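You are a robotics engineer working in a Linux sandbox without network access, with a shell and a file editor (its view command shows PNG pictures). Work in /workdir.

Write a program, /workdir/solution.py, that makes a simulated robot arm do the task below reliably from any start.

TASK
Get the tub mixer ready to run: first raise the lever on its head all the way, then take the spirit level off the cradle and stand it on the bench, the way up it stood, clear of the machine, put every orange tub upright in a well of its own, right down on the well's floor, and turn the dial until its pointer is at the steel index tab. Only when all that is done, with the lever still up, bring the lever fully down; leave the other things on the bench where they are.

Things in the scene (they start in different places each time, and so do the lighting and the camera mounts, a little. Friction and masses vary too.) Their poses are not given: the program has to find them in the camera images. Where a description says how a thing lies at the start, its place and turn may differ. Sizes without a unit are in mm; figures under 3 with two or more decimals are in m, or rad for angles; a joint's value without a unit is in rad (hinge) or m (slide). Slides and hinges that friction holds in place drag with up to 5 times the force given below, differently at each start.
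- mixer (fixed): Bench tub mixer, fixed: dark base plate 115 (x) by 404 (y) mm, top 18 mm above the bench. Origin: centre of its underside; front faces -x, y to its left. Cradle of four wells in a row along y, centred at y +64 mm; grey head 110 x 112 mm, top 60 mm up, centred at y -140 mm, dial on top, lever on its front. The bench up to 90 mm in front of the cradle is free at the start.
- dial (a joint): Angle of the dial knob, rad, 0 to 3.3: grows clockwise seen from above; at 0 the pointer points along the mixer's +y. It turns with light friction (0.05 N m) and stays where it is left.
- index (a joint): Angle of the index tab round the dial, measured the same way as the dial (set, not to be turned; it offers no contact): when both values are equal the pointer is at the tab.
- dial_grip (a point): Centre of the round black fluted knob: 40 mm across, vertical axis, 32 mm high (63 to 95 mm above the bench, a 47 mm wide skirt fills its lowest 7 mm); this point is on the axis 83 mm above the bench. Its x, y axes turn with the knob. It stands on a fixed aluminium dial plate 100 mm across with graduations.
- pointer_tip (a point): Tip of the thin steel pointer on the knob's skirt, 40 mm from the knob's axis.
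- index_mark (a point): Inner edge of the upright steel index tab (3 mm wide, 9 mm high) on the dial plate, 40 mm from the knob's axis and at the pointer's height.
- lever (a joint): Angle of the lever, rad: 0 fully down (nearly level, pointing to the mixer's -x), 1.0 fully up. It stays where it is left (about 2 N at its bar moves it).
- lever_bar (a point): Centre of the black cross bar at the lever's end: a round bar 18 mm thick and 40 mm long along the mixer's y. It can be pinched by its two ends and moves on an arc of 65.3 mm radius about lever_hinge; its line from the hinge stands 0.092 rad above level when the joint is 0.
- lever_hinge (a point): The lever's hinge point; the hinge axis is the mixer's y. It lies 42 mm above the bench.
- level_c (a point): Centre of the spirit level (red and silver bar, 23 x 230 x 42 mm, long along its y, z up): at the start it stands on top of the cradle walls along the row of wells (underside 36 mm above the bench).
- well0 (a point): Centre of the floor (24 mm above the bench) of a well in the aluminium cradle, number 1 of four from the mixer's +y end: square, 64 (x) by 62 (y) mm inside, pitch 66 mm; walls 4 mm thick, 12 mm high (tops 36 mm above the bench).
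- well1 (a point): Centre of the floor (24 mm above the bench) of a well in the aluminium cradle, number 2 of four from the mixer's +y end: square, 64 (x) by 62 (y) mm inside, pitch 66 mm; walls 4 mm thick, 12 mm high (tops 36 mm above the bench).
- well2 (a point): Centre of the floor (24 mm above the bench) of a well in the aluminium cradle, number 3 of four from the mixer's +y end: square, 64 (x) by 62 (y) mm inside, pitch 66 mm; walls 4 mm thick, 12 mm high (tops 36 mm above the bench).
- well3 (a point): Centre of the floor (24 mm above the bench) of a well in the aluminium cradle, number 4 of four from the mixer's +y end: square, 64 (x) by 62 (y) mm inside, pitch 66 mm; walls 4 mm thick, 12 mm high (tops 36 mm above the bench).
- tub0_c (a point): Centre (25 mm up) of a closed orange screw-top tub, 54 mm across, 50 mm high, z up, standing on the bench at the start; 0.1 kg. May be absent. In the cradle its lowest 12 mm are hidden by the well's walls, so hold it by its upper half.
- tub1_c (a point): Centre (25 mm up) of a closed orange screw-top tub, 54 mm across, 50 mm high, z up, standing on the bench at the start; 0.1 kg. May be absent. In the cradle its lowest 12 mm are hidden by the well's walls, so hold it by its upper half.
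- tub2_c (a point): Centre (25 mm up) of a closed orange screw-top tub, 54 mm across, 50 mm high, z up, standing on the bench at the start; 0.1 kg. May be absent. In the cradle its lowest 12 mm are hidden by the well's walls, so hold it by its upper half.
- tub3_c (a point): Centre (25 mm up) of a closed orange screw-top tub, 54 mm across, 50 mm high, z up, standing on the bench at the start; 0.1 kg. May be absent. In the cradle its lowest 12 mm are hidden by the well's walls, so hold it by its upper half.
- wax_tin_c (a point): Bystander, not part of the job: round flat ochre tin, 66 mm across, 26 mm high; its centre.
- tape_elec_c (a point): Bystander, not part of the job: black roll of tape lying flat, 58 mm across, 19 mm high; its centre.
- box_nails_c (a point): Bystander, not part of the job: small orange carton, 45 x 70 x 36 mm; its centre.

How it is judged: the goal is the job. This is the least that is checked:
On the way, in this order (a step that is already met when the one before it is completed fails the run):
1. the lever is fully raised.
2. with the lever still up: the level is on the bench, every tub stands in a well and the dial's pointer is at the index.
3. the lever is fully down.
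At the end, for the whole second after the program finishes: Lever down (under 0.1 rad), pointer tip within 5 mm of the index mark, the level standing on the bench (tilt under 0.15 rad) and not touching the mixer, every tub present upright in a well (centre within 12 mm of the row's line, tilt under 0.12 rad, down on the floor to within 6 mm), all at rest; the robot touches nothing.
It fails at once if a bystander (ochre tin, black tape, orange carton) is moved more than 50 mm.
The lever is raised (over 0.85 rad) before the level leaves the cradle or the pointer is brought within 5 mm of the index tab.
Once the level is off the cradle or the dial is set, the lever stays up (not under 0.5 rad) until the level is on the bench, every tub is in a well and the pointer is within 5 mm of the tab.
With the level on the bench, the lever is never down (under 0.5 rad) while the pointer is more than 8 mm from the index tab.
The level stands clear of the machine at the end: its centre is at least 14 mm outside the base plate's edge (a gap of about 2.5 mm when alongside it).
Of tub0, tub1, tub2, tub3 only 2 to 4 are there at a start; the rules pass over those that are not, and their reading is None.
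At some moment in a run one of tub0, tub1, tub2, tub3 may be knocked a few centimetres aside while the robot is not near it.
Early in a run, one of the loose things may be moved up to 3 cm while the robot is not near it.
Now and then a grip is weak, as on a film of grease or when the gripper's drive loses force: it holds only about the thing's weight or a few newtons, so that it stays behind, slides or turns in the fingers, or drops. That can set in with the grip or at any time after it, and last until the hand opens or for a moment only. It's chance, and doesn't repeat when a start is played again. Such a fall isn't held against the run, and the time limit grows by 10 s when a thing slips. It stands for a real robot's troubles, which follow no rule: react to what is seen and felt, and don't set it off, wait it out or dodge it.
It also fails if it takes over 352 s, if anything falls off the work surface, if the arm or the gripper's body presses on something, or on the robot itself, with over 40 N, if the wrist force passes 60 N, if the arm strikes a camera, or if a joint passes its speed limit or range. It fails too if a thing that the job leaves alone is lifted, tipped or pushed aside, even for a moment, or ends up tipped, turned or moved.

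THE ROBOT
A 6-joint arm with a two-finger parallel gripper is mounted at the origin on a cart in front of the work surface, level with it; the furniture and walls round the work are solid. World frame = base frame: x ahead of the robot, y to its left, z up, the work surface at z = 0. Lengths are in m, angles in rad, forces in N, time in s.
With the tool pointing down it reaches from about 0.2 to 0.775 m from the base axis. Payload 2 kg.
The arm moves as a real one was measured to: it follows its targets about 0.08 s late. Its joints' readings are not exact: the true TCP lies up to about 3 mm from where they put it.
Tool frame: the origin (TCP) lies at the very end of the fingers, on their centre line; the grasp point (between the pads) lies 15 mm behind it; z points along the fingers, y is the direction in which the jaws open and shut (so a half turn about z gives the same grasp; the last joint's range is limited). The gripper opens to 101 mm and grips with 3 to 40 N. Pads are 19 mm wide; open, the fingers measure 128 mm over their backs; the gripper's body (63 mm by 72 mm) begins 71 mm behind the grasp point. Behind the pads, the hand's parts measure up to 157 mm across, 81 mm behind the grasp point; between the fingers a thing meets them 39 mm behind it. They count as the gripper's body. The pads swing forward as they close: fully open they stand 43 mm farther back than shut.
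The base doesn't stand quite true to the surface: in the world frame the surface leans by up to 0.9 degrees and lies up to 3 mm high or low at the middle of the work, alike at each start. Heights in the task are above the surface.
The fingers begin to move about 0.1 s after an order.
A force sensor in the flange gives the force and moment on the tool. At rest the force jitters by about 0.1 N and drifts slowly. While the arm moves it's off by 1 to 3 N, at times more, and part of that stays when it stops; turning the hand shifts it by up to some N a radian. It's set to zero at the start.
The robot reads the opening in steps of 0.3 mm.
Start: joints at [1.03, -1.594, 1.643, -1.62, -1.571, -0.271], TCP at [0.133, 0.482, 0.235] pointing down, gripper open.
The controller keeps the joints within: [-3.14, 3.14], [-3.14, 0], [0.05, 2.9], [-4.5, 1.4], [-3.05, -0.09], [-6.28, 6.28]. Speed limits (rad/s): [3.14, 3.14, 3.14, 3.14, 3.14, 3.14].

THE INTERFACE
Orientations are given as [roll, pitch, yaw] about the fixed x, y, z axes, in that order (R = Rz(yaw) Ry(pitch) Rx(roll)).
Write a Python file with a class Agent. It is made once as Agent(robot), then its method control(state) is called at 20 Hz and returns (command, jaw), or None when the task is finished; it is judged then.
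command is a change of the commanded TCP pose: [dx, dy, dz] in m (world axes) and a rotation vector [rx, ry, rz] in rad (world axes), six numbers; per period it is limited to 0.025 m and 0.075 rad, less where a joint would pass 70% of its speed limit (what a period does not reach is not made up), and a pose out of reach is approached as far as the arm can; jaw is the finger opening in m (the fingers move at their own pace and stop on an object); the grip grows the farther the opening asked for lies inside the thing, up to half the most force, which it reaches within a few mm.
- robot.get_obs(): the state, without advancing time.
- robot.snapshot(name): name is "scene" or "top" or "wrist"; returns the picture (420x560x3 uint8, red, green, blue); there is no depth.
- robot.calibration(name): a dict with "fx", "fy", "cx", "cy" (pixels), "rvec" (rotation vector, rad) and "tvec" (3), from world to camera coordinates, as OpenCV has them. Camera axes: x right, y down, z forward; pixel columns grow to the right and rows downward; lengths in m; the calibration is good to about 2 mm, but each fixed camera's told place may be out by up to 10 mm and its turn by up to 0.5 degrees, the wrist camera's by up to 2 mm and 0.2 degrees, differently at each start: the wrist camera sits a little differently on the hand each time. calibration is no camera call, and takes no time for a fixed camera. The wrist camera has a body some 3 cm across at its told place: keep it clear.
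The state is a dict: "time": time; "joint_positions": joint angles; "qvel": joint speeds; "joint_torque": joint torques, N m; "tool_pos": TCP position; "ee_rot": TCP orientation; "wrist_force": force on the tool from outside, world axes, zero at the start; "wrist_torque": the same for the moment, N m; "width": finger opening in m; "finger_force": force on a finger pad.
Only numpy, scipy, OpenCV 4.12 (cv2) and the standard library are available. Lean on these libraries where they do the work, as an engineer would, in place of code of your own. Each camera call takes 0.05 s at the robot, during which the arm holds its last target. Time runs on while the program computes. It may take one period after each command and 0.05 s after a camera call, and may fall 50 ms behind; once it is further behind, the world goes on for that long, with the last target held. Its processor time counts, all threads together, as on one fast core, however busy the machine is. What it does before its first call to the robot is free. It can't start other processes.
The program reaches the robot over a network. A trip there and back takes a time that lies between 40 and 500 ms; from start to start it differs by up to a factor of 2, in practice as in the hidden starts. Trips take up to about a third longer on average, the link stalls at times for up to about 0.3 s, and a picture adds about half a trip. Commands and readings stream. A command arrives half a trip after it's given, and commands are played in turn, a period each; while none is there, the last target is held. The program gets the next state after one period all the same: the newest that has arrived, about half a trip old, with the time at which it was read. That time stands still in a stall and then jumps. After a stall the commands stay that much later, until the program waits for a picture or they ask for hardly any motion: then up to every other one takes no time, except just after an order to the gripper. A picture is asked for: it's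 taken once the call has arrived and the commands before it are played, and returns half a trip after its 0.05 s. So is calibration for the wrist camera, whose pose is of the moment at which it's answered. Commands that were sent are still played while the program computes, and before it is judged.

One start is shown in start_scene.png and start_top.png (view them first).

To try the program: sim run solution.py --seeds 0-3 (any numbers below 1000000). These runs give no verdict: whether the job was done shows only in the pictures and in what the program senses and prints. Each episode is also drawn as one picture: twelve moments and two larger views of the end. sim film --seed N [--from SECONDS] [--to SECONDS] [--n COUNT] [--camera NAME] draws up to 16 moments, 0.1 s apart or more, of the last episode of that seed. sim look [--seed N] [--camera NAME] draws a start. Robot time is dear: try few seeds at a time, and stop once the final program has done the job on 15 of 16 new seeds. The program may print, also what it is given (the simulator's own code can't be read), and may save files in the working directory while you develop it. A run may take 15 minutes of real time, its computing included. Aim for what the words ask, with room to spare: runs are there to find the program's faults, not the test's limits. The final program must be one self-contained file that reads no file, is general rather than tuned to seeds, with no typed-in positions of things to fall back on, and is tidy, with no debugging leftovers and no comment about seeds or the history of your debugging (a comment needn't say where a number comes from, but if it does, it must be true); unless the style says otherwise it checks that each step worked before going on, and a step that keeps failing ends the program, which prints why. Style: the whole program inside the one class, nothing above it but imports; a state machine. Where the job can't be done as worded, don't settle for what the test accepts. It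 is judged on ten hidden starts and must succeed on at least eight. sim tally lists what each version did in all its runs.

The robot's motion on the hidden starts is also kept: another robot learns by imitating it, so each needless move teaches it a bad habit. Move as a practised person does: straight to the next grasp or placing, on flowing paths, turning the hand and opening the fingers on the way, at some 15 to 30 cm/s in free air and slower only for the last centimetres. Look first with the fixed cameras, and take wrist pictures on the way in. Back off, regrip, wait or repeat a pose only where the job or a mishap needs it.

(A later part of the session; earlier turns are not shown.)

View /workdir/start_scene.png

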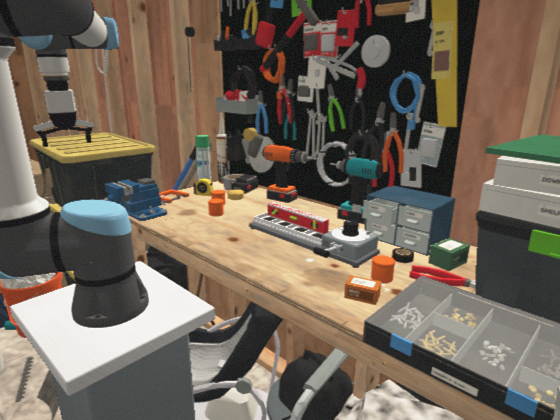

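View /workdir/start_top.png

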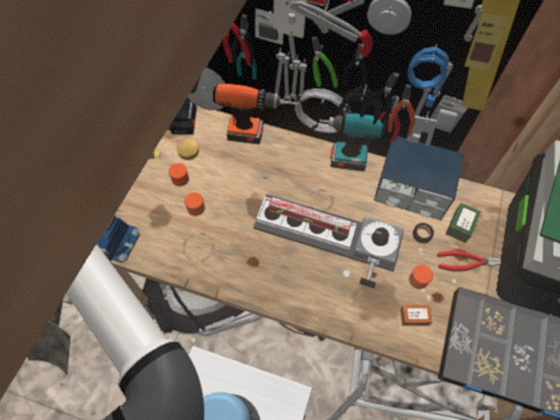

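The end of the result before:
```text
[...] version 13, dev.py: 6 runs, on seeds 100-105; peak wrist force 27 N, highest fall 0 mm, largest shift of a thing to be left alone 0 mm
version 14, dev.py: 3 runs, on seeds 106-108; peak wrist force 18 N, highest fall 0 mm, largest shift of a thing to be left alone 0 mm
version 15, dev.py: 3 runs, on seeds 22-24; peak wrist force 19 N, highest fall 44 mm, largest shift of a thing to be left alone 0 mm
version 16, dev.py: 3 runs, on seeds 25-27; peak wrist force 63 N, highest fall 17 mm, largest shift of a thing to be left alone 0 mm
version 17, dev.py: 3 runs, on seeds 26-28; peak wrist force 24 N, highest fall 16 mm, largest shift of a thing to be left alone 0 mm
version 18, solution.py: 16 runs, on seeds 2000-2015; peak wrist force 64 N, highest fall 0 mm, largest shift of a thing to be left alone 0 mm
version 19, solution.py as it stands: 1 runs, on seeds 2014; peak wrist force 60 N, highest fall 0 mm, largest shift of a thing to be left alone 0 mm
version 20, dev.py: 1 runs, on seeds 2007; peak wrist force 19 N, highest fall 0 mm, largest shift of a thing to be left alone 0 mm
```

View /workdir/pics/part_3_2014.png

```bash
cd /workdir && sed -n 333,700p solution.py
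```

```bash
cd /workdir && sed -n 700,1062p solution.py
```

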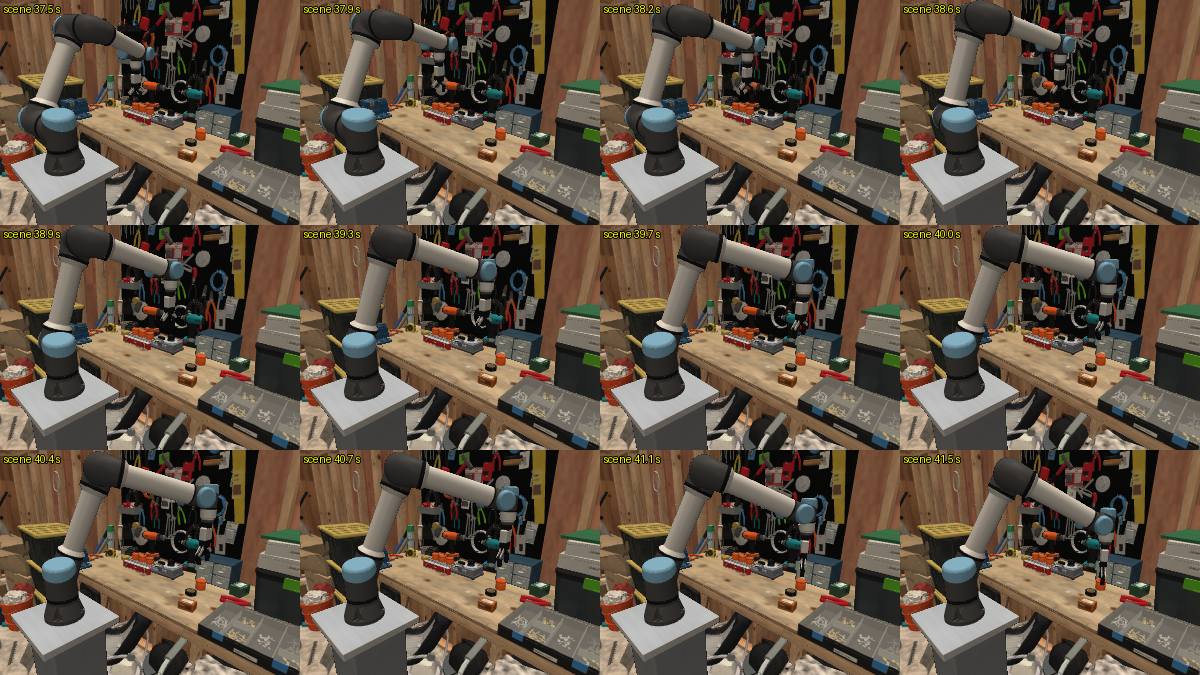

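```text
    def turn_dial(self):
        """Take the knob so that the turn ends with the hand square to the lever."""
        knob = self.at([*self.DIAL[:2], self.KNOB_TOP], self.index - self.dial)
        grip = self.grip_pose(knob, self.KNOB_GRIP)
        yield from self.travel(grip, jaw=self.KNOB_GRIP.width + self.GAP, descent=0.045)
        if (yield from self.close(self.KNOB_GRIP)):
            yield from self.move([np.r_[grip[:3], self.mixer[3], 0.0]])
        yield from self.release()
        return "check_ready"

    def check_ready(self):
        """Between knob and lever, see that the dial is set and the tubs are in."""
        look = self.at([-0.040, self.DIAL[1], 0.100])
        jaw = self.BAR_GRIP.width + self.GAP
        if self.apart(self.pose, look) < 0.05 and abs(self.pose[3] - look[3]) < 0.1:
            yield from self.move([look], jaw=jaw, slow_start=0.01)
        else:
            yield from self.travel(look, jaw=jaw, descent=0.03)
        view = yield from self.wrist_view()
        self.refine_mixer(view)
        dial = self.read_pointer(view)
        if dial is None:
            return self.retry("check_ready", "the dial cannot be read")
        self.dial = dial
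        self.lever = self.read_lever(view)
        step = self.next_step()
        if step != "check_ready":
            return self.retry(step, "the dial or the lever is not as it should be")

        # A doubt raised by the distant camera is settled by the wrist camera.
        doubt = "a tub is no longer seen in its well"
        if doubt not in self.failures:
            for well in self.emptied_wells(self.fixed_view("scene")):
                self.filled.remove(well)
                self.tubs.append(self.seat(well))
        if len(self.filled) < self.tub_count:
            return self.retry("find_tub", doubt)
        return "lower_lever"

    def lower_lever(self):
        yield from self.swing_lever(-0.045)
        if self.lever > 0.07:
            return self.retry("lower_lever", "the lever is not fully down")
        return "withdraw"

    def withdraw(self):
        yield from self.move([self.above(self.pose, 0.06)], slow_start=0.01)
        return "done"

    # ------------------------------------------------------------------- skills

    def swing_lever(self, angle):
        """Pinch the bar by its ends, take it round to the angle, let go and read it.

        An angle a little past a stop makes up for the arm's give and seats the lever there.
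        """
        stop = round(self.lever)
        start = stop if abs(self.lever - stop) < 0.08 else self.lever
        arc = [self.grip_pose(self.bar(a), self.BAR_GRIP) for a in np.linspace(start, angle, 12)]
        approach = [self.above(arc[0], 0.04)] if self.pose[2] - arc[0][2] > 0.06 else []
        yield from self.move(approach + arc[:1], slow_end=0.015)
        if (yield from self.close(self.BAR_GRIP)):
            yield from self.move(arc[1:], speed=0.1, slow_end=0.01, guard=self.lost)
        yield from self.release()
        self.lever = self.read_lever((yield from self.wrist_view()))

    def close(self, grip):
        """Close the fingers; true if they hold something of the right width firmly."""
        opening = self.jaw
        self.grip, self.jaw = grip, grip.width - grip.squeeze
        widths = {}
        for _ in range(60):
            yield self.command(self.pose)
            if self.obs["width"] < opening - 0.004:
                widths[self.obs["time"]] = self.obs["width"]
            recent = list(widths.values())[-5:]
            stopped = len(recent) == 5 and recent[0] - recent[-1] < 0.0005
            self.grip_force = self.obs["finger_force"]
            firm = self.grip_force > 5 and abs(self.obs["width"] - grip.width) < 0.004
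            if stopped or (firm and self.obs["width"] < grip.width + 0.001):
                return firm
        return False

    def release(self):
        self.jaw = self.grip.width + self.GAP
        for _ in range(5):
            yield self.command(self.pose)

    def lost(self):
        if self.obs["finger_force"] < 0.3:
            return True
        self.last_held = self.obs["tool_pos"]
        return False

    def slipping(self):
        self.grip_force = max(self.grip_force, self.obs["finger_force"])
        return self.lost() or self.obs["finger_force"] < 0.45 * self.grip_force

    def carry(self, path, blend, speed=None):
        """Take the held thing along the path and down to its last pose; false if it is lost.

        The way down begins only once the thing is felt to have got there, lest the
        fingers come down on what they have dropped.
        """
        self.last_held = self.pose[:3]
        rest = yield from self.move(path[:-1], speed=speed, blend=blend, slow_start=0.008,
                                    guard=self.slipping)
        yield from self.arrive(0.008)
        if len(rest) and not self.lost():
            yield from self.move(rest, speed=0.15, guard=self.lost)
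            yield from self.arrive(0.008)
        if self.lost():
            return False
        unloaded = self.obs["wrist_force"][2]

        def stopped():
            return self.lost() or self.obs["wrist_force"][2] > unloaded + 12
        yield from self.move(path[-1:], speed=0.12, slow_end=0.03, guard=stopped)
        yield from self.arrive(0.002, stopped)
        return not self.lost()

    def arrive(self, within, guard=None):
        """Wait until the readings show the arm this near its target."""
        for _ in range(20):
            if np.linalg.norm(self.obs["tool_pos"] - self.pose[:3]) < within or (guard and guard()):
                return
            yield self.command(self.pose)

    def tub_dropped(self, tub):
        """Note where a tub left the fingers; returns the state that gets it back."""
        if self.apart(self.last_held, tub) < 0.015 and self.on_bench(tub) and tub[4] == 0:
            self.tubs.insert(0, tub)
            return self.retry("pick_tub", "a tub slipped")
        flight = np.linspace(self.last_held, self.pose[:3], 5)
        self.tubs.insert(0, np.r_[flight[2, :2], self.mixer[2] + self.TUB_HALF, 0.0, 0.0])
        if self.outside(flight, self.level, self.LEVEL).min() < 0.03:
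            self.level_done = False
        near_mixer = self.outside(flight, self.mixer, self.PLATE).min() < 0.03
        return self.retry("find_tub" if near_mixer else "pick_tub", "a tub slipped")

    # ----------------------------------------------------------------- planning

    def grip_pose(self, thing, grip, turn=0.0):
        """The hand's pose for a grip along the z axis of a thing's pose."""
        tcp = self.place(thing, [0, 0, -grip.depth - self.retreat(grip.width)])
        return np.r_[tcp, thing[3] + turn, thing[4]]

    @staticmethod
    def retreat(width):
        """How far behind the TCP the swinging fingers end at this opening."""
        return 0.055 * (0.998 - np.sqrt(1 - min(width / 0.110 + 0.062, 0.99) ** 2))

    def bar(self, angle):
        angle += self.LEVER_RISE
        return self.at(self.HINGE + self.LEVER_ARM * np.array([-np.cos(angle), 0, np.sin(angle)]))

    def seat(self, well):
        return self.at(self.WELLS[well] + [0, 0, self.TUB_HALF])

    def well_of(self, tub):
        """The well in which this tub is seated, if any."""
        for well in range(len(self.WELLS) if tub is not None else 0):
            if np.all(abs(self.local(tub) - self.local(self.seat(well))) < [0.009, 0.008, 0.004]):
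                return well
        return None

    def on_bench(self, tub):
        return (abs(self.local(tub)[2] - self.TUB_HALF) < 0.009
                and self.outside(tub, self.mixer, self.PLATE) > 0.02)

    def level_is_clear(self):
        """Whether the level is down on the bench, off the plate and out of the lever's way."""
        line = self.place(self.level, np.linspace(-1, 1, 24)[:, None] * [0, self.LEVEL[1], 0])
        return (abs(self.local(self.level)[2] - self.LEVEL[2]) < 0.007
                and self.outside(line, self.mixer, self.PLATE).min() > self.LEVEL[0] + 0.007
                and self.apart(line, self.bar(0)).min() > 0.06)

    def solids(self):
        """The known tall things, as upright cylinders: place, radius, height of the top."""
        bench = self.mixer[2]
        things = [(self.at(self.DIAL), 0.03, bench + self.KNOB_TOP), (self.bar(1), 0.025, bench + 0.110)]
        things += [(self.at(self.DIAL + [x, y, 0]), 0.03, bench + self.DIAL[2])
                   for x in (-0.033, 0.033) for y in (-0.028, 0, 0.028)]
        things += [(t, self.TUB_RADIUS, t[2] + self.TUB_HALF + 0.012 * (t[4] > 0.15))
                   for t in self.tubs + [self.seat(i) for i in self.filled]]
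        if self.level is not None:
            things += [(self.offset(self.level, [0, y, 0]), self.LEVEL[0], self.level[2] + self.LEVEL[2])
                       for y in np.linspace(-1, 1, 13) * self.LEVEL[1]]
        return things

    def floor_under(self, points):
        """Height of the bench, plate, cradle or level under the highest placed of the points."""
        blocks = ((self.mixer, self.PLATE, self.PLATE_TOP),
                  (self.at(self.CRADLE), self.CRADLE_HALF, self.CRADLE[2]),
                  (self.level, self.LEVEL, 2 * self.LEVEL[2]))
        return self.mixer[2] + max([0] + [top for pose, half, top in blocks
                                          if self.outside(points, pose, half).min() < 0.003])

    def skyline(self, path, margin):
        """Height of the tallest known thing within the margin of a path."""
        line = np.vstack([np.linspace(a[:2], b[:2], 50) for a, b in zip(path, path[1:])])
        tops = [top for at, radius, top in self.solids() if self.apart(line, at).min() < radius + margin]
        return max(tops + [self.mixer[2] + self.LEVEL[2] * 2])

    def travel(self, goal, jaw=None, descent=0.0):
        """Take the empty hand up out of where it is and over everything to the goal."""
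        clear = self.skyline([self.pose, goal], 0.055) + 0.015
        path = []
        if self.pose[2] < clear:
            path.append(self.raised(self.pose, clear + 0.012))
        if descent or goal[2] < clear:
            path.append(self.raised(goal, max(clear, goal[2] + descent)))
        yield from self.move(path + [goal], jaw=jaw, jaw_after=max(clear - self.pose[2], 0),
                             slow_end=0.02 if descent else 0.0)

    def tub_route(self, goal):
        """The way to a well: straight, from the front, or round the lever.

        It keeps low, so that a tub that slips over its well is still between the fingers.
        """
        hang = self.TUB_HALF - self.grip.depth - self.retreat(self.grip.width)
        row = self.local(goal)[1]
        routes = ([], [self.at([-0.085, row, 0])],
                  [self.at([-0.175, self.DIAL[1], 0]), self.at([-0.11, row, 0])])
        options = []
        for vias in routes:
            line = [self.pose] + vias + [goal]
            height = max(self.skyline(line, self.TUB_RADIUS + 0.007) + hang + 0.011, self.pose[2] + 0.035)
            along = np.r_[0, np.cumsum([self.apart(a, b) + 1e-4 for a, b in zip(line, line[1:])])]
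            turns = self.pose[3:] + np.outer(along / along[-1], goal[3:] - self.pose[3:])
            path = [np.r_[p[:2], height, turn] for p, turn in zip(line, turns)]
            options.append((along[-1] + 3 * height, path + [goal]))
        return min(options, key=lambda option: option[0])[1]

    def choose_well(self):
        """The nearest free well, but leaving the outer ones to tubs that come the same way."""
        free = [i for i in range(len(self.WELLS)) if i not in self.filled]
        if self.local(self.pose)[1] < self.WELLS[0][1]:
            return min(free, key=lambda i: self.apart(self.seat(i), self.pose))
        waiting = sum(self.local(t)[1] > self.WELLS[0][1] for t in self.tubs)
        return free[min(waiting, len(free) - 1)]

    def clearance(self, view, centre, span, ignored=(), bulky=False):
        """A function that gives the least free distance round some points over the bench.

        Things within the ignored point sets do not count, nor do knots in the wood;
        with bulky, only what is big enough to be tall counts. Inside a thing it is negative.
        """
        step = 0.002
        grid = self.grid(centre, span, step, self.mixer[2] + 0.03)
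        taken = cv2.morphologyEx(np.uint8(~self.wooden(view)) * view.visible, cv2.MORPH_OPEN, np.ones((3, 3)))
        for points in ignored:
            cv2.fillConvexPoly(taken, self.hull(view, points), 0)
        taken = np.uint8((self.sample(view, np.float32(taken), grid) > 0.5) & (grid[..., 0] > self.bench_edge))
        if bulky:
            taken = cv2.morphologyEx(cv2.morphologyEx(taken, cv2.MORPH_CLOSE, np.ones((5, 5))),
                                     cv2.MORPH_OPEN, np.ones((19, 19)))
        _, labels, stats, _ = cv2.connectedComponentsWithStats(taken)
        sizes = stats[:, [cv2.CC_STAT_WIDTH, cv2.CC_STAT_HEIGHT]].max(axis=1) * step
        taken[sizes[labels] < (0.1 if bulky else 0.031)] = 0
        distance = step * (cv2.distanceTransform(1 - taken, cv2.DIST_L2, 5)
                           - cv2.distanceTransform(taken, cv2.DIST_L2, 5))

        def measure(points):
            cells = np.clip(np.round((points[:, :2] - grid[0, 0, :2]) / step), 0, len(grid) - 1)
            return distance[tuple(cells.astype(int).T)].min()
        return measure

    def linkage_room(self, tub):
        """A function of the yaw: the gap between tall things and the hand's wide linkage at a tub."""
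        mixer = self.place(self.at([0, 0, 0.04]), self.box(np.r_[self.PLATE + 0.008, 0.04]))
        room = self.clearance(self.top, tub, 0.26, self.tubs_in_top + [mixer], bulky=True)
        tall = [(at, radius) for at, radius, top in self.solids()
                if top > tub[2] + 0.032 and self.apart(at, tub) > 0.02]
        linkage = [[x, y, 0] for x in (-0.015, 0.015) for y in np.linspace(-0.068, 0.068, 9)]

        def gap(yaw):
            points = self.place(np.r_[tub[:3], yaw, 0], linkage)
            return min([room(points)] + [self.apart(points, at).min() - radius for at, radius in tall])
        return gap

    def fingers(self, tub, yaw):
        """Where the open fingers come down beside a tub."""
        half = (self.TUB_GRIP.width + self.GAP) / 2
        return self.place(np.r_[tub[:3], yaw, 0], [[x, side * (half + y), 0] for side in (-1, 1)
                                                   for x in (-0.01, 0, 0.01) for y in (0, 0.007, 0.014)])

    def by_its_ends(self, tub, yaw):
        """Whether a hand at this yaw takes a toppled tub by its lid and bottom."""
        return tub[4] > self.TOPPLED and np.sin(tub[4]) * abs(np.sin(tub[3] - yaw)) > 0.64

    def choose_grip_yaw(self, view, tub, preferred):
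        """The yaw nearest the preferred one at which the open fingers have room, and that room."""
        room = self.clearance(view, tub, 0.12, [self.place(tub, self.tub_shape() * 1.2)])
        linkage_gap = self.linkage_room(tub)
        others = [(at, radius) for at, radius, _ in self.solids() if 0.02 < self.apart(at, tub) < 0.12]

        def gap(yaw):
            fingers = self.fingers(tub, yaw)
            return min([room(fingers)] + [self.apart(fingers, at).min() - r for at, r in others])

        def merit(yaw):
            free = gap(yaw)
            return (min(free, 0.011) + 0.15 * min(free, 0.022) + 2 * min(linkage_gap(yaw), 0.008)
                    - 0.003 * abs(yaw - preferred))
        best = max(preferred + np.linspace(-1.6, 1.6, 33), key=merit)
        return best, gap(best)

    def choose_fallen_yaw(self, tub):
        """A yaw with room for the fingers; for a toppled tub, by choice the way its lid points."""
        square = self.mixer[3] + np.pi / 2
        if self.TOPPLED < tub[4] < np.pi - self.TOPPLED:
            lid = square + (tub[3] - square + np.pi) % (2 * np.pi) - np.pi
            choices = [(lid, 0.0), (lid - np.sign(lid - square) * np.pi / 2, 0.006)]
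        else:
            choices = [(square + turn, 0.003 * abs(turn)) for turn in np.linspace(-1.6, 1.6, 33)]
        others = [(at, radius) for at, radius, top in self.solids()
                  if self.apart(at, tub) > 0.01 and top > tub[2] - 0.01]
        room = self.clearance(self.top, tub, 0.12, self.tubs_in_top)
        linkage_gap = self.linkage_room(tub)
        over_mixer = self.outside(tub, self.mixer, self.PLATE) < 0.06

        def merit(choice):
            fingers = self.fingers(tub, choice[0])
            gap = min([0.008, linkage_gap(choice[0])] + [self.apart(fingers, at).min() - r for at, r in others])
            return (gap if over_mixer else min(gap, room(fingers))) - choice[1]
        return max(choices, key=merit)[0]

    def choose_level_spot(self, view):
        """Free bench in front of the cradle, well off the plate and the lever."""
        room = self.clearance(view, self.at(self.CRADLE + [-0.1, 0, 0]), 0.22)
        body = np.linspace(-1, 1, 24)[:, None] * [0, self.LEVEL[1], 0]
        tubs = self.tubs + self.find_tubs(view)

        def merit(spot):
            line = self.place(self.at(spot), body)
            gap = min([room(line)] + [self.apart(line, t).min() - self.TUB_RADIUS for t in tubs])
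            return min(gap, 0.026) - 0.05 * np.hypot(spot[0], 2 * (spot[1] - self.CRADLE[1]))
        spots = [[x, self.CRADLE[1] + y, self.LEVEL[2]] for x in np.arange(-0.090, -0.15, -0.01)
                 for y in np.arange(-0.02, 0.041, 0.01)]
        return self.at(max(spots, key=merit))

    def choose_standing_spot(self):
        """Free bench for a tub and for a hand that leans far over to its right."""
        centre = np.array([self.bench_edge + 0.26, self.mixer[1] + 0.1])
        room = self.clearance(self.top, centre, 0.46, self.tubs_in_top)
        hand = np.array([[x, y] for x in (-0.05, 0, 0.05) for y in np.arange(-0.2, 0.05, 0.02)])
        places, radii, _ = map(np.array, zip(*self.solids()))

        def gap(points):
            return min(room(points), (self.apart(points[:, None], places) - radii).min())

        def merit(spot):
            return (min(gap(spot + hand), 0.02) + min(gap(spot[None]), 0.06)
                    + 0.1 * min(spot[0] - self.bench_edge, 0.12) - 0.015 * self.apart(spot, self.pose))
        spots = self.grid(centre, 0.2, 0.02, 0).reshape(-1, 3)[:, :2]
        spot = max(spots[np.linalg.norm(spots, axis=1) < self.REACH - 0.12], key=merit)
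        return np.r_[spot, self.mixer[2] + self.TUB_HALF, 0.0, 0.0]

    # ------------------------------------------------------------------- motion

    def command(self, pose):
        turn = self.attitude(pose) * self.attitude(self.pose).inv()
        step = np.r_[pose[:3] - self.pose[:3], turn.as_rotvec()]
        self.pose = np.array(pose)
        return step, self.jaw

    def move(self, waypoints, jaw=None, jaw_after=0.0, speed=None, blend=0.04, slow_start=0.0,
```

```text
    def move(self, waypoints, jaw=None, jaw_after=0.0, speed=None, blend=0.04, slow_start=0.0,
             slow_end=0.0, guard=None):
        """One flowing move past the waypoints to the last, setting the jaw on the way.

        If the guard trips it brakes, going no lower, and returns the poses left to go.
        """
        scale = np.r_[np.ones(3), np.full(2, self.SPEED / self.TURN_SPEED)]
        path = self.rounded(np.array([self.pose] + list(waypoints)), scale, blend)
        if len(path) == 1:
            self.jaw = jaw or self.jaw
            return []
        steps = np.linalg.norm(np.diff(path * scale, axis=0), axis=1)
        along = np.r_[0, np.cumsum(steps)]
        heading = np.diff(path * scale, axis=0) / steps[:, None]
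        bend = np.linalg.norm(np.diff(heading[:, :3], axis=0), axis=1) / steps[1:]
        limit = np.r_[0, np.minimum(speed or self.SPEED, np.sqrt(self.ACCEL / (bend + 1e-6))), 0]
        near = (along < slow_start) | (along > along[-1] - slow_end)
        limit[near] = np.minimum(limit[near], self.NEAR_SPEED)
        pace = np.sqrt((limit ** 2 + 2 * self.ACCEL * abs(along[:, None] - along)).min(axis=1))
        times = np.r_[0, np.cumsum(2 * steps / (pace[1:] + pace[:-1]))]

        # A short moving average over the progress takes the jerk out of it.
        progress = np.interp(np.arange(0, times[-1] + 3 * self.PERIOD, self.PERIOD), times, along)
        progress = np.convolve(np.r_[0, progress], [0.25, 0.5, 0.25], "valid")

        def pose_at(distance):
            return np.array([np.interp(distance, along, column) for column in path.T])
        for last, distance in zip(np.r_[0, progress], progress):
            if guard and guard():
                stops = last + (distance - last) * np.cumsum([0.75, 0.5, 0.25])
                for pose in map(pose_at, stops):
                    yield self.command(self.raised(pose, max(pose[2], self.pose[2])))
                return path[along > stops[-1]]
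            if jaw and distance >= jaw_after:
                self.jaw = jaw
            yield self.command(pose_at(distance))
        return []

    @staticmethod
    def rounded(corners, scale, blend):
        """Closely spaced poses along a polyline whose corners are rounded off."""
        def length(a, b):
            return np.linalg.norm((b - a) * scale)

        corners = corners[np.r_[True, np.linalg.norm(np.diff(corners * scale, axis=0), axis=1) > 1e-4]]
        points = [corners[0]]
        u = np.linspace(0, 1, 16)[:, None]
        for i in range(1, len(corners) - 1):
            before, corner, after = corners[i - 1:i + 2]
            share_in = min(blend / length(before, corner), 0.6 if i == 1 else 0.48)
            share_out = min(blend / length(corner, after), 0.48)
            entry, leave = corner + share_in * (before - corner), corner + share_out * (after - corner)
            points.extend((1 - u) ** 2 * entry + 2 * u * (1 - u) * corner + u ** 2 * leave)
        points = np.array(points + [corners[-1]])
        along = np.r_[0, np.cumsum(np.linalg.norm(np.diff(points * scale, axis=0), axis=1))]
        if along[-1] < 1e-4:
            return points[:1]
        even = np.linspace(0, along[-1], int(along[-1] / 0.003) + 4)
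        return np.column_stack([np.interp(even, along, c) for c in points.T])

    # ----------------------------------------------------------------- geometry

    @staticmethod
    def attitude(pose):
        return Rotation.from_euler("yz", [pose[4], pose[3]])

    @staticmethod
    def place(pose, points):
        """World coordinates of points given in the frame of a pose."""
        cz, sz, cy, sy = np.cos(pose[3]), np.sin(pose[3]), np.cos(pose[4]), np.sin(pose[4])
        turn = np.array([[cz * cy, -sz, cz * sy], [sz * cy, cz, sz * sy], [-sy, 0, cy]])
        return np.asarray(points) @ turn.T + pose[:3]

    def offset(self, pose, point, turn=0.0):
        return np.r_[self.place(pose, point), pose[3] + turn, 0.0]

    def at(self, point, turn=0.0):
        """The pose at a point of the mixer's frame, turned from the mixer's yaw."""
        return self.offset(self.mixer, point, turn)

    def local(self, pose):
        return self.attitude(self.mixer).inv().apply(pose[:3] - self.mixer[:3])

    @staticmethod
    def apart(a, b):
        """Horizontal distance between places."""
        return np.linalg.norm(a[..., :2] - b[..., :2], axis=-1)

    def outside(self, places, pose, half):
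        """Horizontal distance from a rectangle of these half sizes round a pose."""
        within = (places[..., :2] - pose[:2]) @ self.attitude(pose).as_matrix()[:2, :2]
        return np.linalg.norm(np.maximum(abs(within) - half[:2], 0), axis=-1)

    @staticmethod
    def lean(pose, yaw):
        """How far the pose's z axis is tilted in the direction of the yaw."""
        return np.arctan2(np.sin(pose[4]) * np.cos(pose[3] - yaw), np.cos(pose[4]))

    @staticmethod
    def raised(pose, height):
        return np.r_[pose[:2], height, pose[3:]]

    def above(self, pose, rise):
        return self.raised(pose, pose[2] + rise)

    @staticmethod
    def box(half):
        return half * np.array([[x, y, z] for x in (-1, 1) for y in (-1, 1) for z in (-1, 1)])

    @staticmethod
    def circle(centre, radius, count):
        angles = np.arange(count) * 2 * np.pi / count
        return centre + radius * np.column_stack([np.cos(angles), np.sin(angles), 0 * angles])

    @staticmethod
    def grid(centre, span, step, height):
        ticks = np.arange(-span, span + step / 2, step)
        x, y = np.meshgrid(centre[0] + ticks, centre[1] + ticks, indexing="ij")
        return np.dstack([x, y, np.full_like(x, height)])

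    def tub_shape(self):
        rings = ((0.024, 0.0268), (0.017, 0.0268), (-0.024, 0.0249))
        return np.vstack([self.circle([0, 0, z], r, 60) for z, r in rings])

    # ------------------------------------------------------------------ cameras

    @staticmethod
    def make_view(image, lens, axes, origin):
        """A picture with its camera; axes turns camera into world directions."""
        image = image.astype(np.float32)
        return SimpleNamespace(
            image=image, grey=image.mean(axis=2), axes=axes, origin=origin,
            focal=np.array([lens["fx"], lens["fy"]]), centre=np.array([lens["cx"], lens["cy"]]),
            visible=np.ones(image.shape[:2], np.uint8))

    def fixed_view(self, name):
        image = self.robot.snapshot(name)
        lens = self.robot.calibration(name)
        axes = Rotation.from_rotvec(lens["rvec"]).as_matrix().T
        return self.make_view(image, lens, axes, -axes @ lens["tvec"])

    def calibrate_wrist(self):
        """The camera's seat on the hand, corrected by where it sees the open fingers."""
        view = self.fixed_view("wrist")
        self.lens = dict(zip(("fx", "fy", "cx", "cy"), np.r_[view.focal, view.centre]))
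        tool = Rotation.from_euler("xyz", self.obs["ee_rot"]).as_matrix()
        view.axes, view.origin = tool.T @ view.axes, tool.T @ (view.origin - self.obs["tool_pos"])
        x, y, z = self.OPEN_TIP
        points, directions = [], []
        for side in (-1, 1):
            points.append(np.linspace([x, side * (y + 0.004), z], [x, side * (y + 0.010), z], 12))
            points.append(np.linspace([x - 0.002, side * y, z], [x - 0.011, side * y, z], 12))
            directions += [np.tile([0, -1, 0], (12, 1)), np.tile([-side, 0, 0], (12, 1))]
        edges = np.vstack(points), np.vstack(directions)
        shift, match = self.fit_edges(view, np.minimum(view.grey, 120), lambda _: edges, np.zeros(5),
                                      [0.002, 0.002, 0.002, 0, 0], (9, 4, 3))
        self.mount = view.axes, view.origin - (shift[:3] if match > 0.6 else 0)

    def wrist_view(self):
        """A picture from the hand at rest, with the gripper masked out."""
        for _ in range(2):
            yield self.command(self.pose)
        image = self.robot.snapshot("wrist")
        self.obs = self.robot.get_obs()
        tool = Rotation.from_euler("xyz", self.obs["ee_rot"]).as_matrix()
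        tcp = self.obs["tool_pos"]
        view = self.make_view(image, self.lens, tool @ self.mount[0], tcp + tool @ self.mount[1])
        half, tip = self.obs["width"] / 2 - 0.002, 0.001 - self.retreat(self.obs["width"])
        finger = [(half, tip), (half + 0.015, tip), (half + 0.018, tip - 0.03), (half, tip - 0.03)]
        link = [(half + 0.003, tip - 0.031), (half + 0.036, tip - 0.027), (0.06, -0.09), (0.002, -0.09)]
        for outline, thickness in ((finger, 0.010), (link, 0.008)):
            for side in (-1, 1):
                part = [[x, side * y, z] for y, z in outline for x in (-thickness, thickness)]
                self.hide(view, np.array(part) @ tool.T + tcp)
        view.visible[390:] = 0
        return view

    @staticmethod
    def project(view, points):
        ray = (points - view.origin) @ view.axes
        return view.centre + view.focal * ray[..., :2] / ray[..., 2:]

    def sample(self, view, image, points):
        """The image's values at a two-dimensional array of world points."""
        return cv2.remap(image, self.project(view, points).astype(np.float32), None, cv2.INTER_LINEAR)

    def hull(self, view, points):
        return cv2.convexHull(np.round(self.project(view, points)).astype(np.int32))

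    def hide(self, view, points):
        cv2.fillConvexPoly(view.visible, self.hull(view, points), 0)

    @staticmethod
    def tints(view):
        """Red over green and green over blue, as shares of the brightness."""
        red, green, blue = cv2.split(cv2.GaussianBlur(view.image, (0, 0), 0.7))
        total = red + green + blue + 20
        return (red - green) / total, (green - blue) / total

    def orange(self, view):
        warm, yellow = self.tints(view)
        return (warm > 0.19) & (yellow > 0.03)

    def red(self, view):
        warm, yellow = self.tints(view)
        return (warm > 0.15) & (yellow < 0.02)

    def wooden(self, view):
        """Where the bare bench shows; ochre is yellower than the run of the wood."""
        warm, yellow = self.tints(view)
        brown = (warm + yellow > 0.05) & (warm < 0.19) & (yellow > 0.015) & (view.grey > 60)
        return brown & (yellow < np.median(yellow[brown]) + 0.035) if brown.any() else brown

    # --------------------------------------------------------------- perception

    def fit_edges(self, view, shade, model, pose, slack, reaches):
        """Fit a pose so that the model's edges lie on those of the image.

        The model gives, for a pose, edge points and their directions in its own
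        frame, with the brighter shade to the right as seen. Returns the pose
        and the share of the visible points that match.
        """
        shade = cv2.GaussianBlur(shade, (0, 0), 0.8)
        visible = view.visible.astype(np.float32)
        prior, slack = pose.copy(), np.array(slack)
        match = 0.0
        for reach in reaches:
            points, directions = model(pose)
            pixels = self.project(view, self.place(pose, points))
            ahead = self.project(view, self.place(pose, points + 1e-3 * directions)) - pixels
            normals = ahead[:, ::-1] * [-1, 1] / np.linalg.norm(ahead, axis=1)[:, None]
            ticks = np.arange(-reach - 1, reach + 1.1, 0.5)
            probes = (pixels[:, None] + normals[:, None] * ticks[:, None]).astype(np.float32)
            slope = np.gradient(cv2.remap(shade, probes, None, cv2.INTER_LINEAR), axis=1)
            seen = cv2.remap(visible, probes, None, cv2.INTER_LINEAR) > 0.99
            slope[~seen] = 0
            peak = slope[:, 1:-1].argmax(axis=1) + 1
            left, top, right = (slope[np.arange(len(peak)), peak + k] for k in (-1, 0, 1))
            shift = ticks[peak] + 0.25 * (left - right) / np.minimum(left - 2 * top + right, -1e-6)
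            seen = seen[:, len(ticks) // 2 - 4:len(ticks) // 2 + 5].all(axis=1)
            use = seen & (top > 2.0)
            if use.sum() < 12:
                return pose, 0.0
            points, normals = points[use], normals[use]
            targets = pixels[use] + normals * np.clip(shift[use], -reach - 1, reach + 1)[:, None]

            def errors(x):
                pixels = self.project(view, self.place(prior + x * slack, points))
                return np.r_[((pixels - targets) * normals).sum(axis=1), x * reach / 3]
            start = np.divide(pose - prior, slack, out=np.zeros(5), where=slack > 0)
            fit = least_squares(errors, start, loss="cauchy", f_scale=reach / 4, max_nfev=12, ftol=1e-4)
            pose = prior + fit.x * slack
            match = np.sum(abs(fit.fun[:-5]) < 1.2) / seen.sum()
        return pose, match

    def find_dials(self, view, centre, span):
        """The places, best first, that look like a dark knob on a bright plate."""
        step, half = 0.003, 15
        grid = self.grid(centre, span, step, 0.068)
        shade = self.sample(view, view.image.min(axis=2), grid)
        radius = step * np.hypot(*np.mgrid[-half:half + 1, -half:half + 1])
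        score = cv2.matchTemplate(shade, np.float32(radius > 0.025), cv2.TM_CCOEFF_NORMED,
                                  mask=np.float32(radius < 0.046))
        score = np.nan_to_num(score, posinf=0, neginf=0)
        score[score > 1] = 0
        found = []
        for _ in range(4):
            _, best, _, (j, i) = cv2.minMaxLoc(score)
            found.append((grid[i + half, j + half, :2], best))
            cv2.circle(score, (j, i), 12, -1, -1)
        return found

    def find_mixer(self, view):
        """The mixer's rough pose: a dial at one end of a long grey plate."""
        grey = np.float32(sum(self.tints(view)) < 0.06)
        x, y = np.meshgrid(np.arange(-0.08, 0.081, 0.005), np.arange(-0.22, 0.225, 0.005))
        plate = np.dstack([x, y, np.full_like(x, 0.015)])
        inside = (abs(x) < self.PLATE[0]) & (abs(y) < self.PLATE[1])
        best, best_score = None, 1.25
        for centre, likeness in self.find_dials(view, [self.REACH / 2, 0.0], 0.48):
            for yaw in np.arange(-0.8, 0.8, 0.02):
                pose = self.offset(np.r_[centre, 0, yaw, 0], [0, -self.DIAL[1], 0])
                values = self.sample(view, grey, self.place(pose, plate))
                score = likeness + values[inside].mean() - values[~inside].mean()
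                if score > best_score:
                    best, best_score = pose, score
        return best

    def find_bench_edge(self, view):
        """The x at which wood begins in front of the robot."""
        grid = self.grid([self.REACH / 2, 0.0], 0.25, 0.005, 0.0)
        wood = self.sample(view, np.float32(sum(self.tints(view)) > 0.08), grid)
        return grid[np.argmax(wood.mean(axis=1) > 0.6), 0, 0]

    def refine_mixer(self, view, rough=False):
        """Fit the dial plate, the wells' dark discs and the base plate's sides."""
        rims = [(self.circle(self.DIAL, 0.0497, 72), -1)]
        rims += [(self.circle(well, 0.0238, 36), 1) for i, well in enumerate(self.WELLS)
                 if i not in self.filled]
        points = [rim for rim, _ in rims]
        directions = [s * (np.roll(rim, -1, 0) - np.roll(rim, 1, 0)) * 100 for rim, s in rims]
        for side in (-1, 1):
            facing = side * self.local(view.origin)[0] > self.PLATE[0]
            x, z = side * (self.PLATE[0] - 0.0003), 0.001 if facing else 0.017
            points.append(np.linspace([x, -0.07, z], [x, 0.19, z], 40))
            directions.append(np.tile([0, side, 0], (40, 1)))
        edges = np.vstack(points), np.vstack(directions)
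        slack = [0.01, 0.01, 0.005, 0.05, 0] if rough else [0.002, 0.002, 0.002, 0.005, 0]
        pose, match = self.fit_edges(view, view.grey, lambda _: edges, self.mixer, slack,
                                     (12, 8, 4, 3) if rough else (5, 3))
        if match > 0.55:
            self.mixer = pose
        return match > 0.55

    def read_lever(self, view):
        """The lever's angle: the one at which the dark bar's outline stands out most."""
        ends = np.vstack([self.circle([0, 0, z], 0.009, 24)[:, [0, 2, 1]] for z in (-0.02, 0.02)])
        shade = np.log(cv2.GaussianBlur(view.grey, (0, 0), 1.0) + 20)
        around = np.linspace(0, 1, 80, endpoint=False)

        def contrast(angle):
            pixels = self.project(view, self.place(self.bar(angle), ends)).astype(np.float32)
            outline = cv2.convexHull(pixels, clockwise=True)[:, 0]
            outline = np.vstack([outline, outline[:1]])
            along = np.r_[0, np.cumsum(np.linalg.norm(np.diff(outline, axis=0), axis=1))]
            rim = np.column_stack([np.interp(around * along[-1], along, c) for c in outline.T])
            ahead = np.roll(rim, -1, 0) - np.roll(rim, 1, 0)
            normals = ahead[:, ::-1] * [-1, 1] / np.linalg.norm(ahead, axis=1)[:, None]
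            probes = np.float32([rim + k * normals for k in (-4, -1.5, 1.5, 4)])
            values = cv2.remap(shade, probes, None, cv2.INTER_LINEAR, borderMode=cv2.BORDER_REPLICATE)
            seen = cv2.remap(view.visible, probes[3:], None, cv2.INTER_NEAREST)[0]
            return np.sum(seen * np.minimum(values[2:] - values[:2], 0.8))
        return float(np.clip(max(np.arange(-0.05, 1.06, 0.01), key=contrast), 0, 1))

    def read_pointer(self, view):
        """The dial's angle, from the white line that the knob carries above its pointer."""
        step = 0.0004
        patch = self.grid([0, 0], 0.02, step, self.KNOB_TOP - self.DIAL[2])
        shade = self.sample(view, view.grey, self.place(self.at(self.DIAL), patch))
        inside = np.hypot(patch[..., 0], patch[..., 1]) < 0.0175
        dark, bright = np.percentile(shade[inside], [50, 98])
        if bright < dark + 40:
            return None
        line = patch[inside & (shade > (dark + bright) / 2)][:, :2]
        heading = cv2.fitLine(np.float32(line), cv2.DIST_L2, 0, 0.01, 0.01)[:2, 0]
        heading *= np.sign(heading @ line.mean(axis=0))
        return float((np.arctan2(*heading) + 1.5) % (2 * np.pi) - 1.5)

    def read_index(self, view):
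        """The index tab's angle: what darkens the plate's rim besides the graduations."""
        angles, radii = np.meshgrid(np.arange(-0.3, 3.6, 0.005), np.arange(0.034, 0.0487, 0.0003))
        rim = np.dstack([radii * np.sin(angles), radii * np.cos(angles), 0 * radii])
        dial = self.at(self.DIAL)
        shade = self.sample(view, view.grey, self.place(dial, rim))
        plate = cv2.blur(cv2.dilate(cv2.blur(shade, (5, 5)), np.ones((60, 60))), (60, 60))
        darkness = np.clip(1 - shade / plate - 0.06, 0, 0.2)
        pitch = np.pi / 12
        marks = (abs((angles + pitch / 2) % pitch - pitch / 2) * radii < 0.0012) & (radii > 0.041)
        pointer = (abs(angles - self.dial) < 0.12) & (radii < 0.042)
        usable = ~marks & ~pointer
        pixels = self.project(view, self.place(dial, rim[usable]))
        tab = self.box(np.array([0.0015, 0.0045, 0.0045])) + [0, 0.0445, 0.0045]
```

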